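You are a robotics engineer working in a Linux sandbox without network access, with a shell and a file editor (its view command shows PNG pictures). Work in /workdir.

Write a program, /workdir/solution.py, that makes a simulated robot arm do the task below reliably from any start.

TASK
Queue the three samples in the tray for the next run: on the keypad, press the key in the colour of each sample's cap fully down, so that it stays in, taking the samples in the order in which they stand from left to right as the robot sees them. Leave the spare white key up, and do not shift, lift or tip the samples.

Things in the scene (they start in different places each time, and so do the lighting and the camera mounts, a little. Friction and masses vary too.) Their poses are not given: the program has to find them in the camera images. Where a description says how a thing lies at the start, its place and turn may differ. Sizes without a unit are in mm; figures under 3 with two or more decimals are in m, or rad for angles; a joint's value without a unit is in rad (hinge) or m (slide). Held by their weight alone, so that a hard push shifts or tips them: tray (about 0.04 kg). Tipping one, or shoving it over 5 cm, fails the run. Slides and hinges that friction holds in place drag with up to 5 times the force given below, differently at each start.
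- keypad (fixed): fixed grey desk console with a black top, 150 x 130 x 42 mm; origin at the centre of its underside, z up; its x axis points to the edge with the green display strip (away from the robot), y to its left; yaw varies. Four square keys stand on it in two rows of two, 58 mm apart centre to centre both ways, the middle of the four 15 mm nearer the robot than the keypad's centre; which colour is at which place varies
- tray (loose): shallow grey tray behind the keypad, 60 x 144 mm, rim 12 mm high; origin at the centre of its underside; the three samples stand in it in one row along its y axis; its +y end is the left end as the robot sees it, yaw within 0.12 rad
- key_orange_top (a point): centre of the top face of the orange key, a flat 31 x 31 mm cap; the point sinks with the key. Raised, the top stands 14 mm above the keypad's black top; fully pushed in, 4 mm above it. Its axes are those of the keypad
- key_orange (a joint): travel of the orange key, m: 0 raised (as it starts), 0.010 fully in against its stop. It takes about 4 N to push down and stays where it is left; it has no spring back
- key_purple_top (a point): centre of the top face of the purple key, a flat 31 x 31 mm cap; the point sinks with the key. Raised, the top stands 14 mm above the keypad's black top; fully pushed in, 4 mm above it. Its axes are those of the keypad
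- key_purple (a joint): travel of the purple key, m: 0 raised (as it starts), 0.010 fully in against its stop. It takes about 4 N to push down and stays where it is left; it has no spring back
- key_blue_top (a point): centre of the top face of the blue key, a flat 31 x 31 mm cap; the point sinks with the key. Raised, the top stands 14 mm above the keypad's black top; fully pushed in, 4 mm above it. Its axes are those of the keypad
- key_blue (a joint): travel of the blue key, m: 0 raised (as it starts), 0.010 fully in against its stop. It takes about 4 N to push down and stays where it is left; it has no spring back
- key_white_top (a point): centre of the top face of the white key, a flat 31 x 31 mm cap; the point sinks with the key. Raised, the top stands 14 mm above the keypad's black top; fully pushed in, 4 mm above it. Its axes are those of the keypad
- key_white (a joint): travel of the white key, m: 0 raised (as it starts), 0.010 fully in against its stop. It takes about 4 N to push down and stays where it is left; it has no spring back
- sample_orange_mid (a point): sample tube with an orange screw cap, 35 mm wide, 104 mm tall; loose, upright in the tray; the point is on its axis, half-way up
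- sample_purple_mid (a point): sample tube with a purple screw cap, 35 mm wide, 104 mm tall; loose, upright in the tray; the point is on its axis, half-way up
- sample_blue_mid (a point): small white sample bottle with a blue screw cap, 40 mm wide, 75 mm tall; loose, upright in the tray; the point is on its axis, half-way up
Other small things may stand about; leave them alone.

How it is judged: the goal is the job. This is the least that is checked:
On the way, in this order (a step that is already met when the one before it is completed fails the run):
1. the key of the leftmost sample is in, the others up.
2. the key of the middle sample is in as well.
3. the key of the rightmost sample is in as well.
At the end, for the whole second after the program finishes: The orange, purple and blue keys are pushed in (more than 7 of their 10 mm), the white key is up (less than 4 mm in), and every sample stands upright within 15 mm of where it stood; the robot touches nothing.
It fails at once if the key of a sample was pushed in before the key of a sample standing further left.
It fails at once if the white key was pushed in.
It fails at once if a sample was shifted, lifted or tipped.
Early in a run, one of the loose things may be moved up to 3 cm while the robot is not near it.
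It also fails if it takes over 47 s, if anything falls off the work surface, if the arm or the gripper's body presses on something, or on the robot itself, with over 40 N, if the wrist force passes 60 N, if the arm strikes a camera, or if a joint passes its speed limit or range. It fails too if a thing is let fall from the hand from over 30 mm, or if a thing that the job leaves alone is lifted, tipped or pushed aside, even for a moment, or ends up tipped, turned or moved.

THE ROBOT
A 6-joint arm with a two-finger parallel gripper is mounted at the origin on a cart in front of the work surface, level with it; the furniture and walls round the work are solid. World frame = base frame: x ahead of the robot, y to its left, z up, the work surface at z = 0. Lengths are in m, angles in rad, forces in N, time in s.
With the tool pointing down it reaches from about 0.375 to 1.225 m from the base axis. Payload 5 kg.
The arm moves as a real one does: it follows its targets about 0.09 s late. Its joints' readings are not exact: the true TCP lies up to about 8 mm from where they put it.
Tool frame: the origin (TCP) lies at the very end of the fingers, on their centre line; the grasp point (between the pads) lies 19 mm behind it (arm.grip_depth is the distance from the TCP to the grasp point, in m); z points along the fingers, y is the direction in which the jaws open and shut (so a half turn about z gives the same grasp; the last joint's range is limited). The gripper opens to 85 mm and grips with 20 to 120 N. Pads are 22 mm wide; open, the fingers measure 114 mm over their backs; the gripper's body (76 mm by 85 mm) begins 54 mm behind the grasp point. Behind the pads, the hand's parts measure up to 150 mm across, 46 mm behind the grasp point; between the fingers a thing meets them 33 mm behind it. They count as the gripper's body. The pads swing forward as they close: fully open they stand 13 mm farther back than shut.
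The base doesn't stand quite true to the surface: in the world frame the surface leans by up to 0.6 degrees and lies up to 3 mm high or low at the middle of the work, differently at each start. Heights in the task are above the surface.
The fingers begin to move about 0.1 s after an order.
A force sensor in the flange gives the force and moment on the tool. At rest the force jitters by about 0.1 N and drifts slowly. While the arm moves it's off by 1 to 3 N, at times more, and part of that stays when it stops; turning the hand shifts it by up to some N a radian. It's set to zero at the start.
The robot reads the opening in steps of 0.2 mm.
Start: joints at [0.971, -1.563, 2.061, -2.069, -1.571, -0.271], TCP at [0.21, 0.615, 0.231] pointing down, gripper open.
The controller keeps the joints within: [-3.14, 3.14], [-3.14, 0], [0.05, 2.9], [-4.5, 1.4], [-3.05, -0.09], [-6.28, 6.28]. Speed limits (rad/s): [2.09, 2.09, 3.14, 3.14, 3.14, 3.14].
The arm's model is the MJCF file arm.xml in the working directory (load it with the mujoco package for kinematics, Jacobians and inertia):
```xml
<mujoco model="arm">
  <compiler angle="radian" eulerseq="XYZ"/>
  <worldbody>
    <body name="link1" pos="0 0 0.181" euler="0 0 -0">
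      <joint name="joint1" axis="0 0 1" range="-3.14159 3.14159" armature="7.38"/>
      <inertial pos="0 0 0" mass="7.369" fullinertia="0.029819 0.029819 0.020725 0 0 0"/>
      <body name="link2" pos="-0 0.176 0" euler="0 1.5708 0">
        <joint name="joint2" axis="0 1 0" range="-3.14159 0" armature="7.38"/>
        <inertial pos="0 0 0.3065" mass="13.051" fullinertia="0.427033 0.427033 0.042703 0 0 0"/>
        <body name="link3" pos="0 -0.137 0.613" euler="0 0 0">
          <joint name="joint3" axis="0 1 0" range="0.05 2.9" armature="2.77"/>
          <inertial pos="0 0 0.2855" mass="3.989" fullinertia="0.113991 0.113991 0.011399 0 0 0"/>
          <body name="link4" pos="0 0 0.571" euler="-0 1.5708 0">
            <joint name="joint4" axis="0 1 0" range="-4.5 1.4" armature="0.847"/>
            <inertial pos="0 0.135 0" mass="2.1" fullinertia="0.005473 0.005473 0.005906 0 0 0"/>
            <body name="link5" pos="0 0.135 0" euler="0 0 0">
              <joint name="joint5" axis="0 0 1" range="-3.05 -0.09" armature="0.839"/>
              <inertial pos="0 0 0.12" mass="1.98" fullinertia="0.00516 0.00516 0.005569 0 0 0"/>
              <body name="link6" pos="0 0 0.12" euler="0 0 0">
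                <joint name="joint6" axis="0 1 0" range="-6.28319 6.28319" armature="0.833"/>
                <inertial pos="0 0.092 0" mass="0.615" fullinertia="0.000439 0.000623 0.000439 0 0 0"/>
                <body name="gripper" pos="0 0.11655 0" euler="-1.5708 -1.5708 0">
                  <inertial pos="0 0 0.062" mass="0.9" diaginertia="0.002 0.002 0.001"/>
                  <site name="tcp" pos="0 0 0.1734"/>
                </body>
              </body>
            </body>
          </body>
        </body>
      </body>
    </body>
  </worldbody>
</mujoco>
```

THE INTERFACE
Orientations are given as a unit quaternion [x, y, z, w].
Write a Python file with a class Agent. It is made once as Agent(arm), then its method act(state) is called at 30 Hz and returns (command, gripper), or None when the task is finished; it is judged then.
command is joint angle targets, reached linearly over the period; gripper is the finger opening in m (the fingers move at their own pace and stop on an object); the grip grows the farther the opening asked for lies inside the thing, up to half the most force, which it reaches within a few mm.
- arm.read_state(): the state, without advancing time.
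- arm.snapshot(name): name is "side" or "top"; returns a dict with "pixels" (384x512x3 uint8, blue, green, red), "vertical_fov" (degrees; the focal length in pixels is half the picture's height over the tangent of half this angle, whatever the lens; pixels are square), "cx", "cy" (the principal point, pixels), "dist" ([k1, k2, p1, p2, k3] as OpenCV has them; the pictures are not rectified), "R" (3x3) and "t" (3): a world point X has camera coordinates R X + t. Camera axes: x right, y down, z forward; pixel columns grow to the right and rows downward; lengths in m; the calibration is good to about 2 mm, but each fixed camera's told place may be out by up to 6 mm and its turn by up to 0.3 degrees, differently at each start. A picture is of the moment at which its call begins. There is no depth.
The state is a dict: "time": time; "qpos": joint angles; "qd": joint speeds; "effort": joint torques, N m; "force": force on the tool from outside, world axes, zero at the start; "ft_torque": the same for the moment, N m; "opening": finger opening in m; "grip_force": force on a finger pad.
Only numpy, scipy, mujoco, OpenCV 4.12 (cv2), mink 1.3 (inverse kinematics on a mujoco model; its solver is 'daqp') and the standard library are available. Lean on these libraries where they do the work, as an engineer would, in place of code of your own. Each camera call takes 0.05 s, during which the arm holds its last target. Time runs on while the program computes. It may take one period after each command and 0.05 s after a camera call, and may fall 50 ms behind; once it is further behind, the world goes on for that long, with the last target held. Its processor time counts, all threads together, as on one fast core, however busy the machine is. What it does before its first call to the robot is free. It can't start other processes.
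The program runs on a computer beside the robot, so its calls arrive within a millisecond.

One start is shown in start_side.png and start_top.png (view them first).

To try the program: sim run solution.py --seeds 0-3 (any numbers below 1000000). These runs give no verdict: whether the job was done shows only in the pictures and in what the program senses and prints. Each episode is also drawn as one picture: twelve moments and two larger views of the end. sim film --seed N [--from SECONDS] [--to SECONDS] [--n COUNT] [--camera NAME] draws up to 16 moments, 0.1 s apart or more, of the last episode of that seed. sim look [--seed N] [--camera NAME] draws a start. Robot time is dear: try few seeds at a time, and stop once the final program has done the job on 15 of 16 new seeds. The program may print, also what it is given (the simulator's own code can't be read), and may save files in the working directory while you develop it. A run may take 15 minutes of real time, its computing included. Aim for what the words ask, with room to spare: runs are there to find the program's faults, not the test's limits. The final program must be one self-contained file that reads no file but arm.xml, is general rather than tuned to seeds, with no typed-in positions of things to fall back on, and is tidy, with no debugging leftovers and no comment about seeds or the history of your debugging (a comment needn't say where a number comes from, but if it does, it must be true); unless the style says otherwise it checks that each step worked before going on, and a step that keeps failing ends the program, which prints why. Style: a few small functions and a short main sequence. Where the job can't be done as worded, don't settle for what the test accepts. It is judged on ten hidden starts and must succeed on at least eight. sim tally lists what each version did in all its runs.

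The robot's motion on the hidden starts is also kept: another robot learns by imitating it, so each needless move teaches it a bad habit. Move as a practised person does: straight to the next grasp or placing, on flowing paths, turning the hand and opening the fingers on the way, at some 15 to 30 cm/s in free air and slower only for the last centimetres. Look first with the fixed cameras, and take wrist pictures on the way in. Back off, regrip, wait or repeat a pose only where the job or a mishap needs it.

View /workdir/start_side.png

View /workdir/start_top.png

```bash
cd /workdir; ls -la; cat arm.xml; sim --help; nproc
```

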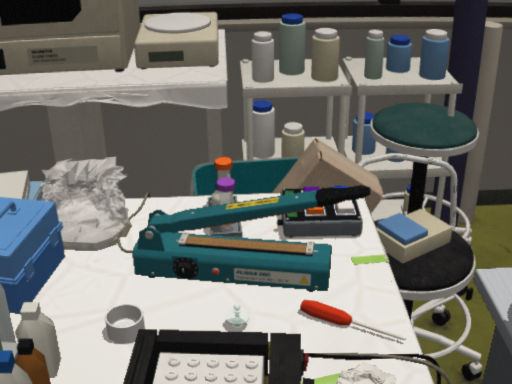

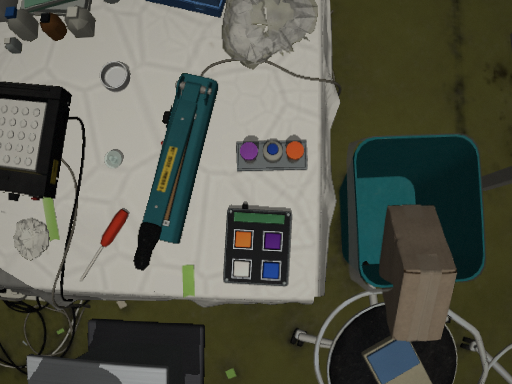

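```text
total 536
drwxr-xr-x  3 agent agent   4096 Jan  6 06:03 .
drwxr-xr-x 23 root  root    4096 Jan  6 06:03 ..
-rw-r--r--  1 agent agent   1916 Jan  1  1970 arm.xml
drwxr-xr-x  2 agent agent   4096 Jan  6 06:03 pics
-rw-r--r--  1 agent agent 272232 Jan  1  1970 start_side.png
-rw-r--r--  1 agent agent 256619 Jan  1  1970 start_top.png
<mujoco model="arm">
  <compiler angle="radian" eulerseq="XYZ"/>
  <worldbody>
    <body name="link1" pos="0 0 0.181" euler="0 0 -0">
      <joint name="joint1" axis="0 0 1" range="-3.14159 3.14159" armature="7.38"/>
      <inertial pos="0 0 0" mass="7.369" fullinertia="0.029819 0.029819 0.020725 0 0 0"/>
      <body name="link2" pos="-0 0.176 0" euler="0 1.5708 0">
        <joint name="joint2" axis="0 1 0" range="-3.14159 0" armature="7.38"/>
        <inertial pos="0 0 0.3065" mass="13.051" fullinertia="0.427033 0.427033 0.042703 0 0 0"/>
        <body name="link3" pos="0 -0.137 0.613" euler="0 0 0">
          <joint name="joint3" axis="0 1 0" range="0.05 2.9" armature="2.77"/>
          <inertial pos="0 0 0.2855" mass="3.989" fullinertia="0.113991 0.113991 0.011399 0 0 0"/>
          <body name="link4" pos="0 0 0.571" euler="-0 1.5708 0">
            <joint name="joint4" axis="0 1 0" range="-4.5 1.4" armature="0.847"/>
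            <inertial pos="0 0.135 0" mass="2.1" fullinertia="0.005473 0.005473 0.005906 0 0 0"/>
            <body name="link5" pos="0 0.135 0" euler="0 0 0">
              <joint name="joint5" axis="0 0 1" range="-3.05 -0.09" armature="0.839"/>
              <inertial pos="0 0 0.12" mass="1.98" fullinertia="0.00516 0.00516 0.005569 0 0 0"/>
              <body name="link6" pos="0 0 0.12" euler="0 0 0">
                <joint name="joint6" axis="0 1 0" range="-6.28319 6.28319" armature="0.833"/>
                <inertial pos="0 0.092 0" mass="0.615" fullinertia="0.000439 0.000623 0.000439 0 0 0"/>
                <body name="gripper" pos="0 0.11655 0" euler="-1.5708 -1.5708 0">
                  <inertial pos="0 0 0.062" mass="0.9" diaginertia="0.002 0.002 0.001"/>
                  <site name="tcp" pos="0 0 0.1734"/>
                </body>
              </body>
            </body>
          </body>
        </body>
      </body>
    </body>
  </worldbody>
</mujoco>usage: sim [-h] {run,look,film,tally} ...

positional arguments:
  {run,look,film,tally}

options:
  -h, --help            show this help message and exit
4
```

```bash
cd /workdir; sim run --help; sim look --help; sim film --help; for s in 0 1 2 3 4 5 6 7; do sim look --seed $s --camera top; done; ls pics
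```

```text
usage: sim run [-h] [--seeds SEEDS] [--film] program

positional arguments:
  program

options:
  -h, --help     show this help message and exit
  --seeds SEEDS
  --film
usage: sim look [-h] [--seed SEED] [--camera CAMERA]

options:
  -h, --help       show this help message and exit
  --seed SEED
  --camera CAMERA
usage: sim film [-h] [--seed SEED] [--from START] [--to STOP] [--n N]
                [--camera CAMERA]

options:
  -h, --help       show this help message and exit
  --seed SEED
  --from START
  --to STOP
  --n N
  --camera CAMERA
picture: /workdir/pics/look_1.png
picture: /workdir/pics/look_2.png
picture: /workdir/pics/look_3.png
picture: /workdir/pics/look_4.png
picture: /workdir/pics/look_5.png
picture: /workdir/pics/look_6.png
picture: /workdir/pics/look_7.png
picture: /workdir/pics/look_8.png
look_1.png
look_2.png
look_3.png
look_4.png
look_5.png
look_6.png
look_7.png
look_8.png
```

```bash
cd /workdir; python -c "
import cv2,numpy as np
im=[cv2.imread(f'pics/look_{i}.png') for i in range(1,9)]
print(im[0].shape)
cv2.imwrite('m.png',np.vstack([np.hstack(im[i:i+3]) for i in (0,3)]+[np.hstack(im[6:]+[im[0]*0])]))
"; sim tally
```

View /workdir/m.png

```text
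(384, 512, 3)
no runs yet
```

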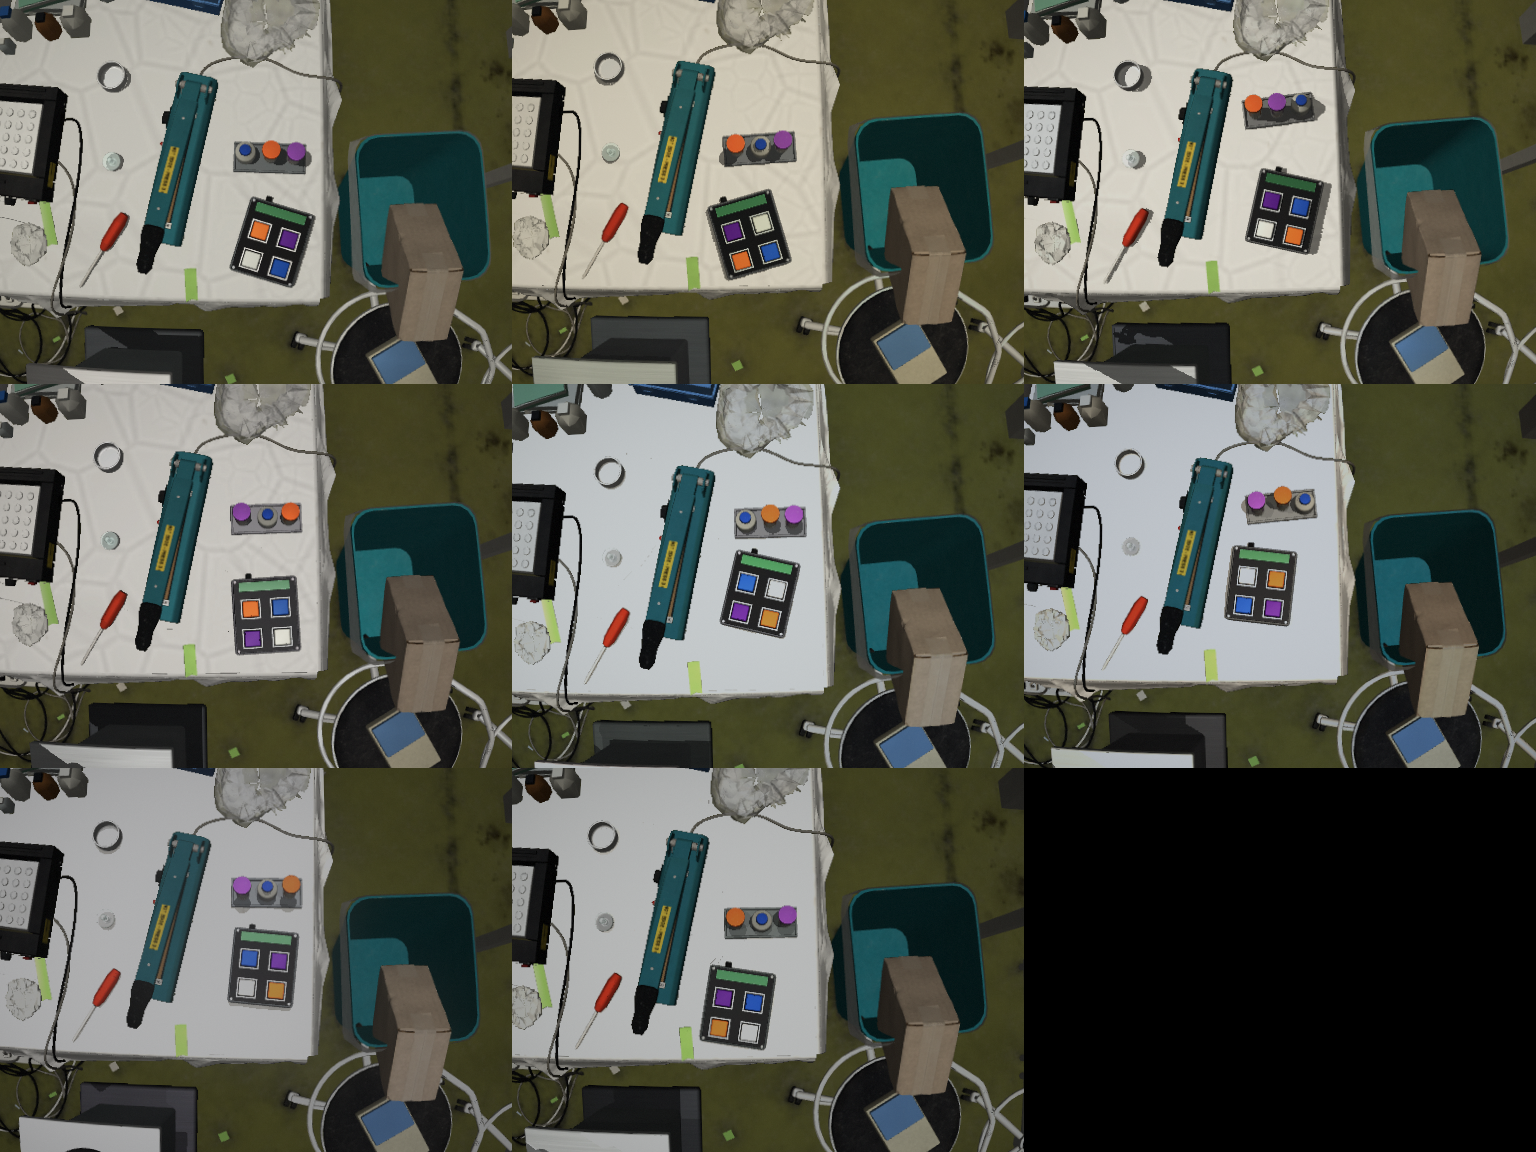

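```bash
cd /workdir; mkdir -p data; cat > dump.py <<'E'
import pickle,os,glob,numpy as np
class Agent:
    def __init__(s,arm): s.arm=arm
    def act(s,st):
        d={n:s.arm.snapshot(n) for n in('top','side')}
        d['st']=st
        n=len(glob.glob('/workdir/data/*.pkl'))
        import hashlib
        pickle.dump(d,open('/workdir/data/%s.pkl'%hashlib.md5(d['top']['t'].tobytes()).hexdigest()[:6],'wb'))
        for n in('top','side'):
            c=d[n];print(n,{k:v for k,v in c.items() if k!='pixels'},-np.array(c['R']).T@c['t'])
        print(st,s.arm.grip_depth)
        return None
E
sim run dump.py --seeds 0-3; ls data pics
```

```text
seed 0: ran (1.4 s)
  peaks (forces smoothed over 0.04 s; joint_speed as a share of its limit): {'wrist_N': 0.02, 'joint_speed': 0.0}
  printed:
    top {'vertical_fov': 31.21058974292902, 'cx': 254.4052689470457, 'cy': 183.77049980461157, 'dist': array([-0.40572887,  0.        ,  0.        ,  0.        ,  0.        ]), 'R': array([[ 0.00266666, -0.99998933, -0.00377179],
           [-0.9951122 , -0.00228128, -0.09872435],
           [ 0.0987147 ,  0.00401662, -0.99510767]]), 't': array([-0.32932481,  0.53945722,  1.33010409])} [ 0.40639784 -0.33343316  1.37561221]
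    side {'vertical_fov': 31.0296379956255, 'cx': 256.79854465294653, 'cy': 201.10493013526872, 'dist': array([-0.1873532,  0.       ,  0.       ,  0.       ,  0.       ]), 'R': array([[-0.99818759,  0.0591811 , -0.01091479],
           [ 0.03783898,  0.47619019, -0.87852781],
           [-0.04679472, -0.87734856, -0.47756649]]), 't': array([0.53835735, 0.20953266, 1.07371242])} [0.5796972  0.81038208 0.7027254 ]
    {'time': 0.0, 'qpos': array([ 0.97098813, -1.56330644,  2.06122275, -2.0687954 , -1.57079988,
           -0.27103103]), 'qd': array([ 9.36454304e-04, -6.61430722e-04, -2.31338362e-03, -5.04393329e-04,
           -1.55927919e-03,  1.54899505e-05]), 'effort': array([ 5.61026647e-03, -4.27749882e+01, -4.11647988e+01, -4.09143734e+00,
           -8.35114855e-03,  3.99222187e-03]), 'force': array([0., 0., 0.]), 'ft_torque': array([-7.48787655e-05, -1.05356815e-03,  6.37314332e-04]), 'grip_force': 0.0, 'opening': 0.085511} 0.0187
seed 1: ran (1.4 s)
  peaks (forces smoothed over 0.04 s; joint_speed as a share of its limit): {'wrist_N': 0.04, 'joint_speed': 0.0}
  printed:
    top {'vertical_fov': 31.21058974292902, 'cx': 254.4052689470457, 'cy': 183.77049980461157, 'dist': array([-0.40572887,  0.        ,  0.        ,  0.        ,  0.        ]), 'R': array([[-0.01922198, -0.99979798,  0.00587546],
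           [-0.99762809,  0.01879111, -0.06622001],
           [ 0.06609622, -0.0071344 , -0.99778775]]), 't': array([-0.3356737 ,  0.51325422,  1.33616109])} [ 0.41726931 -0.33571779  1.3691651 ]
    side {'vertical_fov': 31.0296379956255, 'cx': 256.79854465294653, 'cy': 201.10493013526872, 'dist': array([-0.1873532,  0.       ,  0.       ,  0.       ,  0.       ]), 'R': array([[-0.99724818,  0.07412673,  0.00113627],
           [ 0.03508596,  0.48541238, -0.87358102],
           [-0.06530726, -0.87113722, -0.48667742]]), 't': array([0.53986089, 0.20596162, 1.10161126])} [0.60309215 0.81966013 0.71544005]
    {'time': 0.0, 'qpos': array([ 0.97100255, -1.56329327,  2.06120241, -2.06880995, -1.57079574,
           -0.27099288]), 'qd': array([-0.00029247,  0.00044198, -0.00157763, -0.00010381,  0.00248192,
            0.00175525]), 'effort': array([-4.48307273e-01, -4.20707368e+01, -4.13768990e+01, -4.11027773e+00,
           -3.68756090e-03,  9.21030178e-03]), 'force': array([0., 0., 0.]), 'ft_torque': array([0.01221145, 0.0081405 , 0.00460141]), 'grip_force': 0.0, 'opening': 0.085511} 0.0187
seed 2: ran (1.4 s)
  peaks (forces smoothed over 0.04 s; joint_speed as a share of its limit): {'wrist_N': 0.03, 'joint_speed': 0.0}
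  printed:
    top {'vertical_fov': 31.21058974292902, 'cx': 254.4052689470457, 'cy': 183.77049980461157, 'dist': array([-0.40572887,  0.        ,  0.        ,  0.        ,  0.        ]), 'R': array([[-0.0293244 , -0.99949003, -0.01263949],
           [-0.99480142,  0.03041584, -0.09718547],
           [ 0.09752035,  0.00972388, -0.99518603]]), 't': array([-0.32442443,  0.53418704,  1.3550638 ])} [ 0.38975018 -0.35368321  1.39635521]
    side {'vertical_fov': 31.0296379956255, 'cx': 256.79854465294653, 'cy': 201.10493013526872, 'dist': array([-0.1873532,  0.       ,  0.       ,  0.       ,  0.       ]), 'R': array([[-0.99761808,  0.0651439 , -0.02268121],
           [ 0.0518927 ,  0.49213855, -0.86896881],
           [-0.04544572, -0.86807599, -0.49434681]]), 't': array([0.56314861, 0.19574275, 1.0854675 ])} [0.60097947 0.80925002 0.71946464]
    {'time': 0.0, 'qpos': array([ 0.97102204, -1.56329262,  2.06121187, -2.06879684, -1.57081147,
           -0.27098113]), 'qd': array([-0.00063682, -0.00093006,  0.00112656,  0.00082246,  0.00098552,
           -0.00141034]), 'effort': array([ 1.19084664e-01, -4.29608706e+01, -4.11141007e+01, -4.08706313e+00,
           -5.55380446e-03, -7.24766656e-03]), 'force': array([0., 0., 0.]), 'ft_torque': array([-0.00018746,  0.00177406,  0.00133781]), 'grip_force': 0.0, 'opening': 0.085511} 0.0187
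seed 3: ran (1.4 s)
  peaks (forces smoothed over 0.04 s; joint_speed as a share of its limit): {'wrist_N': 0.03, 'joint_speed': 0.0}
  printed:
    top {'vertical_fov': 31.21058974292902, 'cx': 254.4052689470457, 'cy': 183.77049980461157, 'dist': array([-0.40572887,  0.        ,  0.        ,  0.        ,  0.        ]), 'R': array([[-0.01243501, -0.99990099, -0.00658639],
           [-0.99569168,  0.01298743, -0.09181174],
           [ 0.09188819,  0.00541633, -0.9957546 ]]), 't': array([-0.33434587,  0.5239685 ,  1.3483486 ])} [ 0.39365616 -0.34842087  1.38852865]
    side {'vertical_fov': 31.0296379956255, 'cx': 256.79854465294653, 'cy': 201.10493013526872, 'dist': array([-0.1873532,  0.       ,  0.       ,  0.       ,  0.       ]), 'R': array([[-0.99942535,  0.0312092 ,  0.01322691],
           [ 0.00398394,  0.49566422, -0.8685051 ],
           [-0.03366145, -0.86795332, -0.49550372]]), 't': array([0.53716265, 0.21307603, 1.073901  ])} [0.57215415 0.80971736 0.71007456]
    {'time': 0.0, 'qpos': array([ 0.97100799, -1.5632953 ,  2.06119746, -2.0687987 , -1.57077624,
           -0.27100049]), 'qd': array([-0.00081645,  0.00105107,  0.00010032,  0.00156804, -0.00030785,
           -0.00135915]), 'effort': array([ 5.39835196e-01, -4.30686227e+01, -4.10878970e+01, -4.07322688e+00,
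            1.79452558e-02, -1.42813078e-03]), 'force': array([0., 0., 0.]), 'ft_torque': array([-0.0096134 ,  0.00150572,  0.00732854]), 'grip_force': 0.0, 'opening': 0.085511} 0.0187
4 run
data:
40f97c.pkl
50f05f.pkl
b3d8bc.pkl
ed33d2.pkl

pics:
look_1.png
look_2.png
look_3.png
look_4.png
look_5.png
look_6.png
look_7.png
look_8.png
```

```bash
cd /workdir; sim look --seed 0 --camera x; sim look --seed 0; python -c "
import cv2,numpy as np,pickle,glob
D=[pickle.load(open(f,'rb')) for f in sorted(glob.glob('data/*.pkl'))]
a=np.hstack([cv2.resize(d['top']['pixels'][80:310,190:330],None,fx=3,fy=3,interpolation=cv2.INTER_CUBIC) for d in D])
b=np.hstack([cv2.resize(d['side']['pixels'][130:270,170:380],None,fx=2,fy=2,interpolation=cv2.INTER_CUBIC) for d in D])
cv2.imwrite('m.png',np.vstack([a,b]))
import mujoco
m=mujoco.MjModel.from_xml_path('arm.xml');d=mujoco.MjData(m);d.qpos[:]=D[0]['st']['qpos'];mujoco.mj_forward(m,d);print(d.site_xpos,d.site_xmat.reshape(3,3))
"; ls pics
```

View /workdir/m.png

```text
picture: /workdir/pics/look_10.png
[[0.2099006  0.6151984  0.23133889]] [[ 3.22904910e-01  9.46431411e-01  5.78260280e-05]
 [ 9.46431408e-01 -3.22904914e-01  7.93253631e-05]
 [ 9.37483239e-05  2.91138199e-05 -9.99999995e-01]]
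look_1.png
look_10.png
look_2.png
look_3.png
look_4.png
look_5.png
look_6.png
look_7.png
look_8.png
refused: cameras: side, top
```

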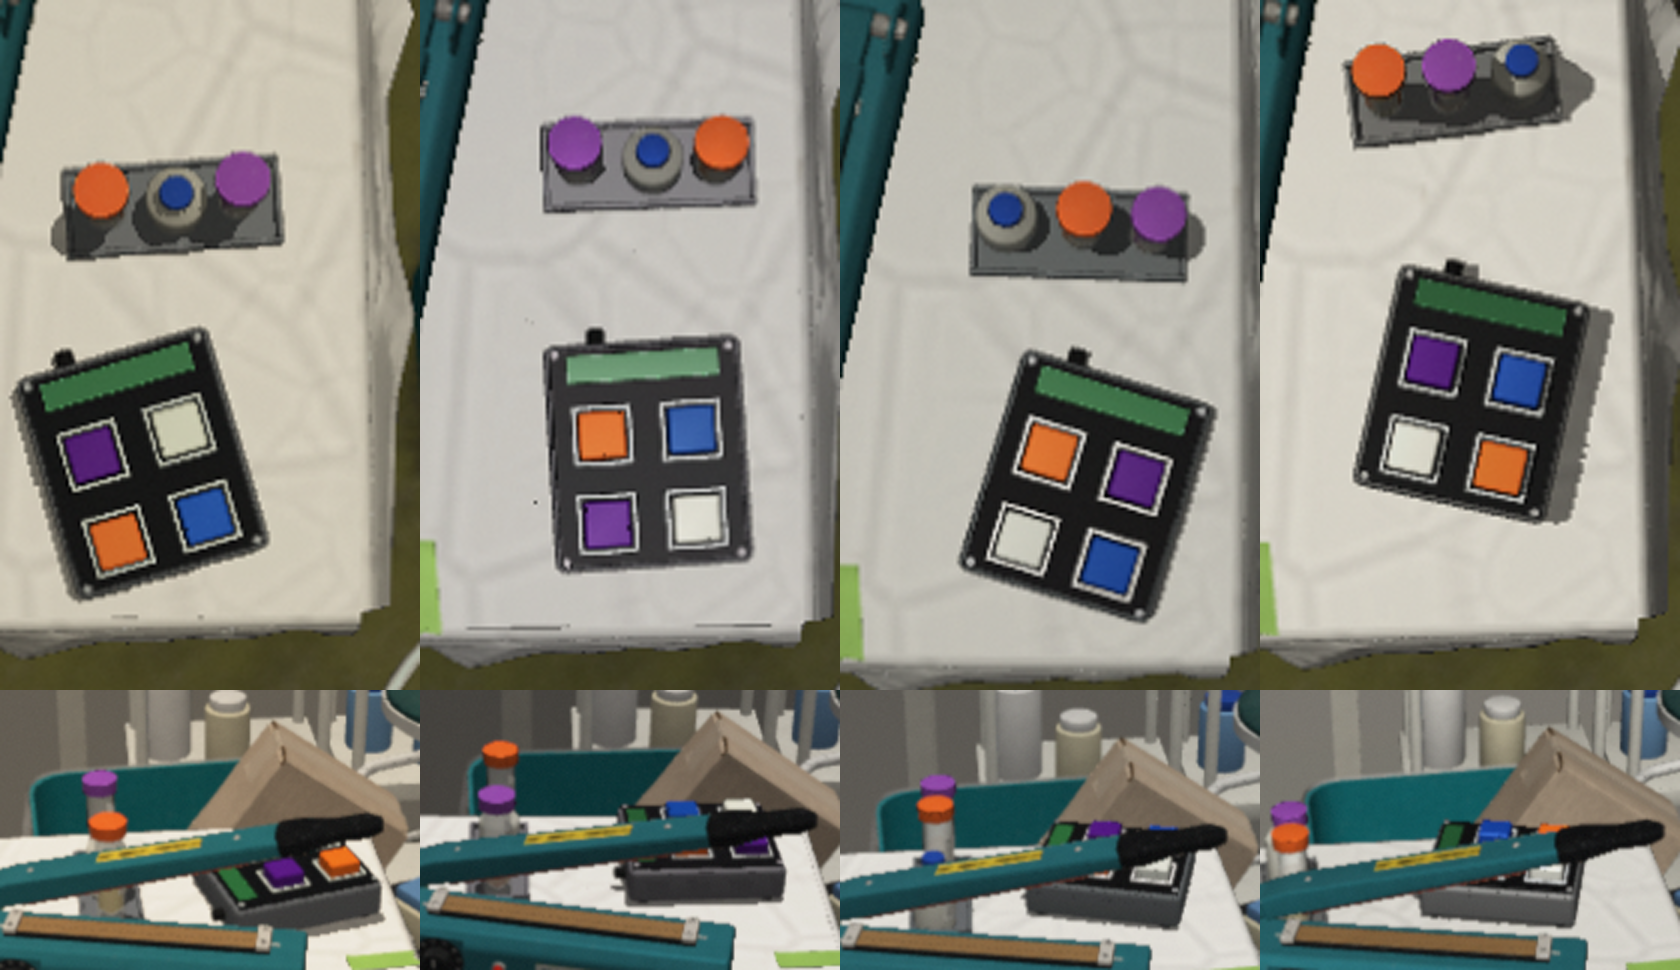

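```bash
cd /workdir; python -c "
import cv2,numpy as np,pickle,glob
d=pickle.load(open('data/b3d8bc.pkl','rb'))
cv2.imwrite('m.png',np.hstack([cv2.resize(d[n]['pixels'],None,fx=2,fy=2,interpolation=cv2.INTER_CUBIC) for n in ('top','side')]))
"
```

View /workdir/m.png

View /workdir/pics/look_10.png

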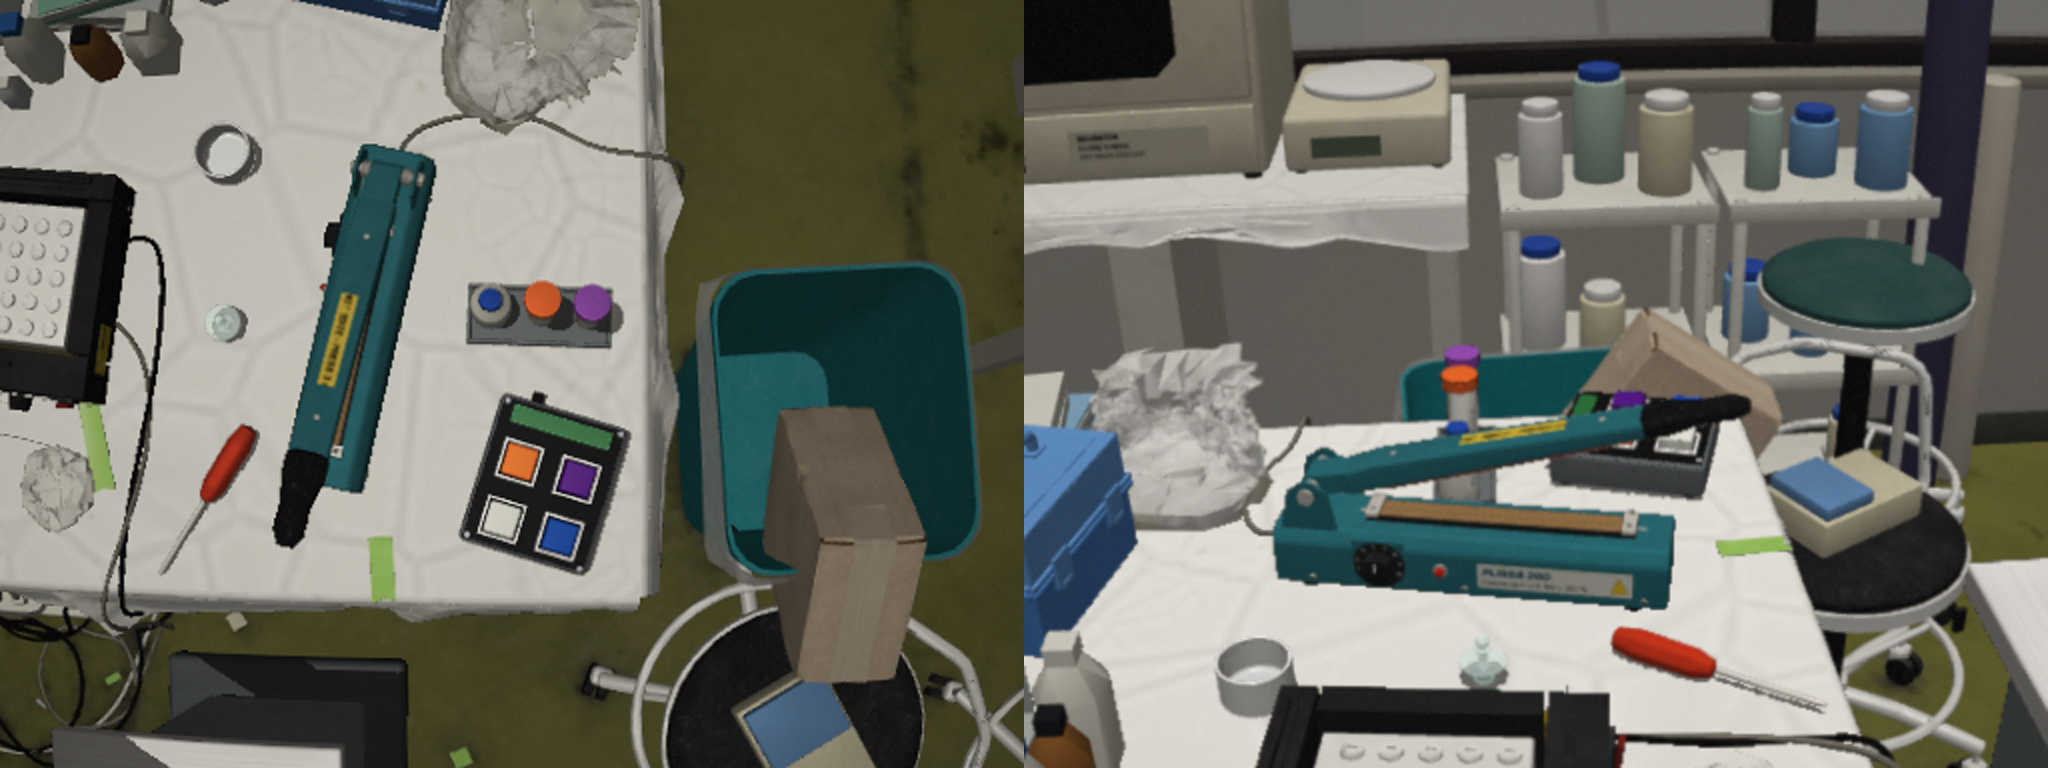

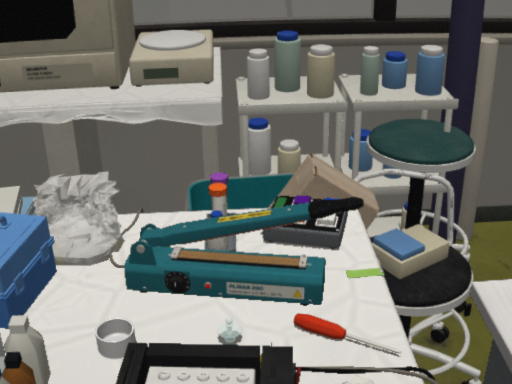

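```bash
cd /workdir; cat > tri.py <<'E'
import cv2,numpy as np,pickle
d=pickle.load(open('data/b3d8bc.pkl','rb'))
def ray(c,p):
    f=192/np.tan(np.radians(c['vertical_fov'])/2);K=np.array([[f,0,c['cx']],[0,f,c['cy']],[0,0,1]])
    u=cv2.undistortPoints(np.array([[p]],float),K,c['dist'])[0,0]
    v=c['R'].T@np.r_[u,1];return -c['R'].T@c['t'],v/np.linalg.norm(v)
def tri(a,b):
    o,u=ray(d['top'],np.array(a)/2);p,v=ray(d['side'],(np.array(b)-[1024,0])/2)
    s=np.linalg.lstsq(np.c_[u,-v],p-o,rcond=None)[0];return ((o+s[0]*u+p+s[1]*v)/2).round(3),np.linalg.norm(o+s[0]*u-p-s[1]*v).round(3)
print('lever tip',tri((288,545),(1750,404)))
print('lever grip',tri((305,453),(1645,410)))
print('hinge',tri((385,160),(1320,455)))
print('black',tri((120,178),(1285,688)),tri((88,402),(1608,694)))
print('box',tri((820,540),(1648,312)))
print('cap',tri((543,298),(1459,374)))
print('key',tri((578,479),(1630,398)))
E
python tri.py
```

```text
lever tip (array([ 0.365, -0.134,  0.18 ]), np.float64(0.007))
lever grip (array([ 0.446, -0.148,  0.171]), np.float64(0.007))
hinge (array([ 0.721, -0.21 ,  0.107]), np.float64(0.019))
black (array([0.722, 0.064, 0.079]), np.float64(0.008)) (array([0.498, 0.087, 0.081]), np.float64(0.004))
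box (array([ 0.37 , -0.64 ,  0.027]), np.float64(0.005))
cap (array([ 0.595, -0.36 ,  0.1  ]), np.float64(0.007))
key (array([ 0.427, -0.395,  0.048]), np.float64(0.007))
```

```bash
cd /workdir; cat > solution.py <<'E'
"""Press the keypad's keys in the left-to-right order of the samples' cap colours.

The top camera gives the keys and the order. The shut fingers press each key,
and the wrist force tells where the key begins to move and where it bottoms out.
"""
import itertools

import cv2
import mink
import mujoco
import numpy as np
from scipy.interpolate import BSpline
from scipy.spatial.transform import Rotation

DT = 1 / 30
UP = np.array([0.0, 0.0, 1.0])

# Sizes of the things, m.
KEY_TOP, KEY_WIDTH, KEY_PITCH, KEY_TRAVEL = 0.056, 0.031, 0.058, 0.010
CAP_TOP = {"orange": 0.104, "purple": 0.104, "blue": 0.075}
HUES = {"orange": (4, 24), "purple": (126, 160), "blue": (100, 122)}

# Motion, m and s.
CRUISE_HEIGHT = 0.26        # clears the things on the bench
CRUISE_SPEED, ACCEL = 0.30, 0.7
FIRST_GAP = 0.015           # above a key while its height is known only by sight
GAP = 0.005                 # above a key once a key has been felt
HOP_HEIGHT = 0.030
PRESS_SPEED, SEAT_SPEED = 0.025, 0.006

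# Forces, N.
TOUCH_FORCE, SEAT_FORCE, MAX_FORCE = 2.5, 7.0, 30.0
TRIES = 3


class Failure(Exception):
    """A step that could not be done; the message says why."""


# ---------------------------------------------------------------- seeing

def intrinsics(shot):
    f = shot["pixels"].shape[0] / 2 / np.tan(np.radians(shot["vertical_fov"]) / 2)
    return np.array([[f, 0, shot["cx"]], [0, f, shot["cy"]], [0, 0, 1]])


def on_plane(shot, pixels, height):
    """World (x, y) of pixels that show points at the given height."""
    flat = cv2.undistortPoints(np.asarray(pixels, float).reshape(-1, 1, 2),
                               intrinsics(shot), shot["dist"])[:, 0]
    rays = np.c_[flat, np.ones(len(flat))] @ shot["R"]
    eye = -shot["R"].T @ shot["t"]
    return eye[:2] + rays[:, :2] * ((height - eye[2]) / rays[:, 2:])


def patches(shot, colour, height, smallest, largest):
    """Centres (x, y) of the compact patches of a colour whose width is in a range."""
    hsv = cv2.cvtColor(shot["pixels"], cv2.COLOR_BGR2HSV)
    mask = cv2.inRange(hsv, (HUES[colour][0], 75, 45), (HUES[colour][1], 255, 255))
    mask = cv2.morphologyEx(mask, cv2.MORPH_OPEN, np.ones((3, 3), np.uint8))
    found = []
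    for outline in cv2.findContours(mask, cv2.RETR_EXTERNAL, cv2.CHAIN_APPROX_NONE)[0]:
        points = on_plane(shot, outline, height).astype(np.float32)
        centre, sides, _ = cv2.minAreaRect(points)
        if smallest < min(sides) and max(sides) < largest:
            found.append(np.array(centre))
    return found


def find_keys(shot):
    """Centres of the coloured keys, and the yaw of their edges.

    They are the three patches that best fit three corners of the keys' square.
    """
    square = KEY_PITCH / 2 * np.array([1 + 1j, -1 + 1j, -1 - 1j, 1 - 1j])
    choices = [patches(shot, c, KEY_TOP, 0.7 * KEY_WIDTH, 1.3 * KEY_WIDTH) for c in HUES]
    fits = []
    for trio in itertools.product(*choices):
        seen = np.array(trio) @ [1, 1j]
        for others in itertools.permutations((1, 2, 3), 2):
            model = square[[0, *others]]
            model = model - model.mean()
            turn = np.angle(np.vdot(model, seen - seen.mean()))
            fitted = seen.mean() + model * np.exp(1j * turn)
            fits.append((abs(fitted - seen).max(), fitted, turn))
    fits = [fit for fit in fits if fit[0] < 0.004]
    if not fits:
        raise Failure("the keypad's three coloured keys are not in sight")
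    _, fitted, turn = min(fits, key=lambda fit: fit[0])
    keys = {c: np.array([p.real, p.imag]) for c, p in zip(HUES, fitted)}
    return keys, (turn + np.pi / 4) % (np.pi / 2) - np.pi / 4


def find_order(shot, keys):
    """Cap colours from left to right: three patches in an even row behind the keys."""
    behind = max(key[0] for key in keys.values()) + KEY_WIDTH
    choices = [[(c, p) for p in patches(shot, c, CAP_TOP[c], 0.012, 0.048) if p[0] > behind]
               for c in HUES]
    rows = []
    for trio in itertools.product(*choices):
        colours, (left, middle, right) = zip(*sorted(trio, key=lambda cap: -cap[1][1]))
        depth, span = left - right
        uneven = np.linalg.norm(middle - (left + right) / 2)
        if 0.065 < span < 0.125 and abs(depth) < 0.04 and uneven < 0.025:
            rows.append((uneven, colours))
    if not rows:
        raise Failure("the row of three sample caps is not in sight")
    return min(rows)[1]


# ---------------------------------------------------------------- paths

def timed_path(corners, end_speed):
    """One point per period along a smooth curve that rounds off the corners.

    It starts from rest, slows for the bends and arrives at end_speed.
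    """
    degree = min(3, len(corners) - 1)
    knots = np.r_[[0] * degree, np.linspace(0, 1, len(corners) - degree + 1), [1] * degree]
    curve = BSpline(knots, np.array(corners), degree)
    u = np.linspace(0, 1, 300)
    points, tangent = curve(u), curve(u, 1)
    bend = np.linalg.norm(np.cross(tangent, curve(u, 2)), axis=1) / np.linalg.norm(tangent, axis=1) ** 3
    steps = np.linalg.norm(np.diff(points, axis=0), axis=1)
    speed = np.minimum(CRUISE_SPEED, np.sqrt(ACCEL / np.maximum(bend, 1e-6)))
    speed[0], speed[-1] = 0.0, end_speed
    for i, step in enumerate(steps):
        speed[i + 1] = min(speed[i + 1], np.sqrt(speed[i] ** 2 + 2 * ACCEL * step))
    for i, step in reversed(list(enumerate(steps))):
        speed[i] = min(speed[i], np.sqrt(speed[i + 1] ** 2 + 2 * ACCEL * step))
    times = np.r_[0, np.cumsum(2 * steps / (speed[:-1] + speed[1:]))]
    ticks = np.linspace(0, times[-1], int(np.ceil(times[-1] / DT)) + 1)[1:]
    return curve(np.interp(ticks, times, u))


def swing_corners(start, goal):
    """A sweep round the base, high over the bench, that comes down on the goal from above."""
    middle = (start + goal)[:2] / 2
    middle *= np.linalg.norm(goal[:2]) / np.linalg.norm(middle)
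    over = np.r_[goal[:2], CRUISE_HEIGHT]
    return [start, np.r_[middle + (start - goal)[:2] / 4, CRUISE_HEIGHT],
            np.r_[middle, CRUISE_HEIGHT], over, (over + goal) / 2, goal]


def hop_corners(start, goal):
    """Straight up off a key, across, and straight down on the goal."""
    top = goal[2] - GAP + HOP_HEIGHT
    return [start, np.r_[start[:2], goal[2] + GAP], np.r_[start[:2], top], np.r_[goal[:2], top], goal]


# ---------------------------------------------------------------- robot

class Agent:
    """The steps are generators that yield one joint target per period."""

    def __init__(self, arm):
        self.arm = arm
        model = mujoco.MjModel.from_xml_path("arm.xml")
        self.planned, self.measured = mink.Configuration(model), mink.Configuration(model)
        self.task = mink.FrameTask("tcp", "site", position_cost=1.0, orientation_cost=1.0)
        self.steps = self.main()

    def act(self, state):
        self.state = state
        try:
            return next(self.steps), 0.0
        except Failure as why:
            print(f"Stopped: {why}")
        except StopIteration:
            pass
        return None

    def tcp(self):
        """The TCP's pose by the joint readings."""
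        self.measured.update(self.state["qpos"])
        return self.measured.get_transform_frame_to_world("tcp", "site")

    def aim(self, point):
        """Joint targets for the TCP at point, pointing down, the jaws along self.yaw."""
        self.target = np.array(point)
        turn = Rotation.from_euler("xz", [np.pi, self.yaw + np.pi / 2])
        self.task.set_target(mink.SE3.from_rotation_and_translation(
            mink.SO3.from_matrix(turn.as_matrix()), self.target))
        for _ in range(3):
            velocity = mink.solve_ik(self.planned, [self.task], DT, "daqp", damping=1e-9)
            self.planned.integrate_inplace(velocity, DT)
        print("L", self.state["time"], *self.target.round(5), *self.tcp().translation().round(5), *self.state["force"].round(2), *self.state["ft_torque"].round(3), self.state["opening"])
        return self.planned.q

    def move(self, corners, end_speed=0.0, turn=0.0):
        points, yaw = timed_path(corners, end_speed), self.yaw
        for point, share in zip(points, np.linspace(0, 1, len(points))):
            self.yaw = yaw + turn * share ** 2 * (3 - 2 * share)
            yield self.aim(point)

    def main(self):
        shot = self.arm.snapshot("top")
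        keys, yaw = find_keys(shot)
        order = find_order(shot, keys)
        print(order, keys, yaw)
        self.planned.update(self.state["qpos"])
        start = self.tcp()
        jaws = start.rotation().as_matrix()[:, 1]
        self.yaw = np.arctan2(jaws[1], jaws[0])
        goal = np.r_[keys[order[0]], KEY_TOP + FIRST_GAP]
        yield from self.move(swing_corners(start.translation(), goal), PRESS_SPEED, yaw - self.yaw)
        for i, c in enumerate(order):
            if i:
                yield from self.move(hop_corners(self.target, np.r_[keys[c], KEY_TOP + FIRST_GAP]), PRESS_SPEED)
            f0 = self.state["force"][2]
            while self.state["force"][2] - f0 < 26 and self.target[2] > 0.03:
                yield self.aim(self.target - UP * DT * (0.008, 0.008, 0.015)[i])
        yield from self.move([self.target, self.target + 0.05 * UP])
E
cat > off.py <<'E'
import pickle,glob,cv2,numpy as np,solution as S
D=[pickle.load(open(f,'rb'))['top'] for f in sorted(glob.glob('data/*.pkl'))]
for s in D+[dict(D[0],pixels=cv2.imread(f)) for f in [f'pics/look_{i}.png' for i in range(5,9)]+['start_top.png']]:
    k,y=S.find_keys(s);print(S.find_order(s,k),{c:v.round(3) for c,v in k.items()},round(y,2))
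class A:
    def snapshot(s,n): return D[0]
st=pickle.load(open(sorted(glob.glob('data/*.pkl'))[0],'rb'))['st']
import io,contextlib
a=S.Agent(A());Q=[];P=[]
with contextlib.redirect_stdout(io.StringIO()):
  while (r:=a.act(st)) is not None: Q.append(r[0].copy());P.append(a.target)
Q=np.array(Q);P=np.array(P);print(Q[0]-st['qpos'],abs(np.diff(Q,axis=0)).max(0)*30,Q.min(0),Q.max(0));print(np.c_[P,np.hypot(P[:,0],P[:,1])][:150:6].round(3))
E
python off.py
```

```text
('orange', 'blue', 'purple') {'orange': array([ 0.359, -0.294]), 'purple': array([ 0.415, -0.278]), 'blue': array([ 0.374, -0.35 ])} 0.27
('purple', 'blue', 'orange') {'orange': array([ 0.437, -0.332]), 'purple': array([ 0.379, -0.335]), 'blue': array([ 0.44, -0.39])} 0.05
('blue', 'orange', 'purple') {'orange': array([ 0.447, -0.337]), 'purple': array([ 0.431, -0.393]), 'blue': array([ 0.375, -0.376])} -0.29
('orange', 'purple', 'blue') {'orange': array([ 0.419, -0.367]), 'purple': array([ 0.489, -0.325]), 'blue': array([ 0.475, -0.381])} -0.25
('blue', 'orange', 'purple') {'orange': array([ 0.407, -0.348]), 'purple': array([ 0.421, -0.292]), 'blue': array([ 0.477, -0.306])} -0.25
('purple', 'orange', 'blue') {'orange': array([ 0.484, -0.341]), 'purple': array([ 0.426, -0.333]), 'blue': array([ 0.434, -0.276])} -0.13
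('purple', 'blue', 'orange') {'orange': array([ 0.429, -0.384]), 'purple': array([ 0.486, -0.391]), 'blue': array([ 0.493, -0.334])} -0.12
('orange', 'blue', 'purple') {'orange': array([ 0.361, -0.251]), 'purple': array([ 0.418, -0.261]), 'blue': array([ 0.409, -0.318])} -0.16
('purple', 'blue', 'orange') {'orange': array([ 0.4 , -0.32]), 'purple': array([ 0.395, -0.378]), 'blue': array([ 0.337, -0.373])} -0.08
[-2.52778657e-03 -1.36917637e-03  9.45924201e-04  5.21381581e-04
  2.95314929e-06 -2.52778506e-03] [8.29566799e-01 5.05035319e-01 3.11835661e-01 8.16871418e-01
 3.78326435e-06 1.05042259e+00] [-1.09761263 -2.14346365  2.06214833 -2.55031354 -1.57079992 -2.93756248] [ 0.96847477 -1.50306867  2.56395716 -1.83421731 -1.57079279 -0.27352067]
[[ 0.211  0.614  0.232  0.649]
 [ 0.223  0.602  0.234  0.642]
 [ 0.254  0.567  0.239  0.622]
 [ 0.291  0.521  0.246  0.596]
 [ 0.323  0.471  0.251  0.571]
 [ 0.35   0.417  0.255  0.545]
 [ 0.369  0.36   0.258  0.516]
 [ 0.381  0.302  0.26   0.486]
 [ 0.386  0.242  0.26   0.455]
 [ 0.387  0.182  0.26   0.428]
 [ 0.387  0.122  0.26   0.405]
 [ 0.385  0.062  0.259  0.39 ]
 [ 0.382  0.003  0.258  0.382]
 [ 0.378 -0.057  0.256  0.382]
 [ 0.374 -0.117  0.251  0.392]
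 [ 0.369 -0.176  0.243  0.409]
 [ 0.364 -0.233  0.227  0.433]
 [ 0.361 -0.274  0.197  0.453]
 [ 0.359 -0.291  0.147  0.462]
 [ 0.359 -0.294  0.096  0.464]
 [ 0.359 -0.294  0.073  0.464]
 [ 0.359 -0.294  0.07   0.464]
 [ 0.359 -0.294  0.068  0.464]
 [ 0.359 -0.294  0.066  0.464]
 [ 0.359 -0.294  0.065  0.464]]
```

```bash
cd /workdir; python - <<'E'
s=open('solution.py').read()
a=s.index('    middle = (start + goal)');b=s.index('def hop_corners')
s=s[:a]+'''    bearings = np.linspace(np.arctan2(start[1], start[0]), np.arctan2(goal[1], goal[0]), 4)
    radius = np.hypot(*goal[:2])
    arc = [np.array([radius * np.cos(b), radius * np.sin(b), CRUISE_HEIGHT]) for b in bearings[1:]]
    return [start, *arc, (arc[-1] + goal) / 2, goal]


'''+s[b:]
open('solution.py','w').write(s)
E
python off.py | tail -26; cp solution.py probe.py; sim run probe.py --seeds 0 > log0.txt; grep -v ' L ' log0.txt; grep -c ' L ' log0.txt
```

```text
 3.44090033e-06 9.37245952e-01] [-1.09761263 -2.03311373  2.06354512 -2.55031354 -1.57079992 -2.93756248] [ 0.9680232  -1.50306867  2.56395716 -1.89095546 -1.57079279 -0.27397223]
[[ 0.211  0.613  0.231  0.649]
 [ 0.218  0.598  0.233  0.636]
 [ 0.238  0.557  0.236  0.606]
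 [ 0.264  0.503  0.24   0.568]
 [ 0.289  0.449  0.244  0.534]
 [ 0.313  0.394  0.247  0.503]
 [ 0.337  0.339  0.251  0.478]
 [ 0.359  0.284  0.254  0.458]
 [ 0.379  0.228  0.256  0.443]
 [ 0.398  0.171  0.258  0.433]
 [ 0.412  0.113  0.259  0.428]
 [ 0.422  0.054  0.26   0.426]
 [ 0.426 -0.005  0.26   0.426]
 [ 0.423 -0.065  0.26   0.428]
 [ 0.414 -0.124  0.258  0.432]
 [ 0.399 -0.182  0.254  0.439]
 [ 0.381 -0.237  0.241  0.448]
 [ 0.367 -0.274  0.214  0.458]
 [ 0.36  -0.29   0.166  0.463]
 [ 0.359 -0.293  0.11   0.464]
 [ 0.359 -0.294  0.077  0.464]
 [ 0.359 -0.294  0.07   0.464]
 [ 0.359 -0.294  0.069  0.464]
 [ 0.359 -0.294  0.067  0.464]
 [ 0.359 -0.294  0.065  0.464]]
seed 0: ran (14.45 s)
  peaks (forces smoothed over 0.04 s; joint_speed as a share of its limit): {'wrist_N': 58.2, 'joint_speed': 0.3}
  printed:
    ('blue', 'orange', 'purple') {'orange': array([ 0.44730468, -0.33743552]), 'purple': array([ 0.43058781, -0.39297421]), 'blue': array([ 0.37504912, -0.37625734])} -0.29236944862190506
seed 0 drawn, picture: /workdir/pics/film_5_0.png
1 run
393
```

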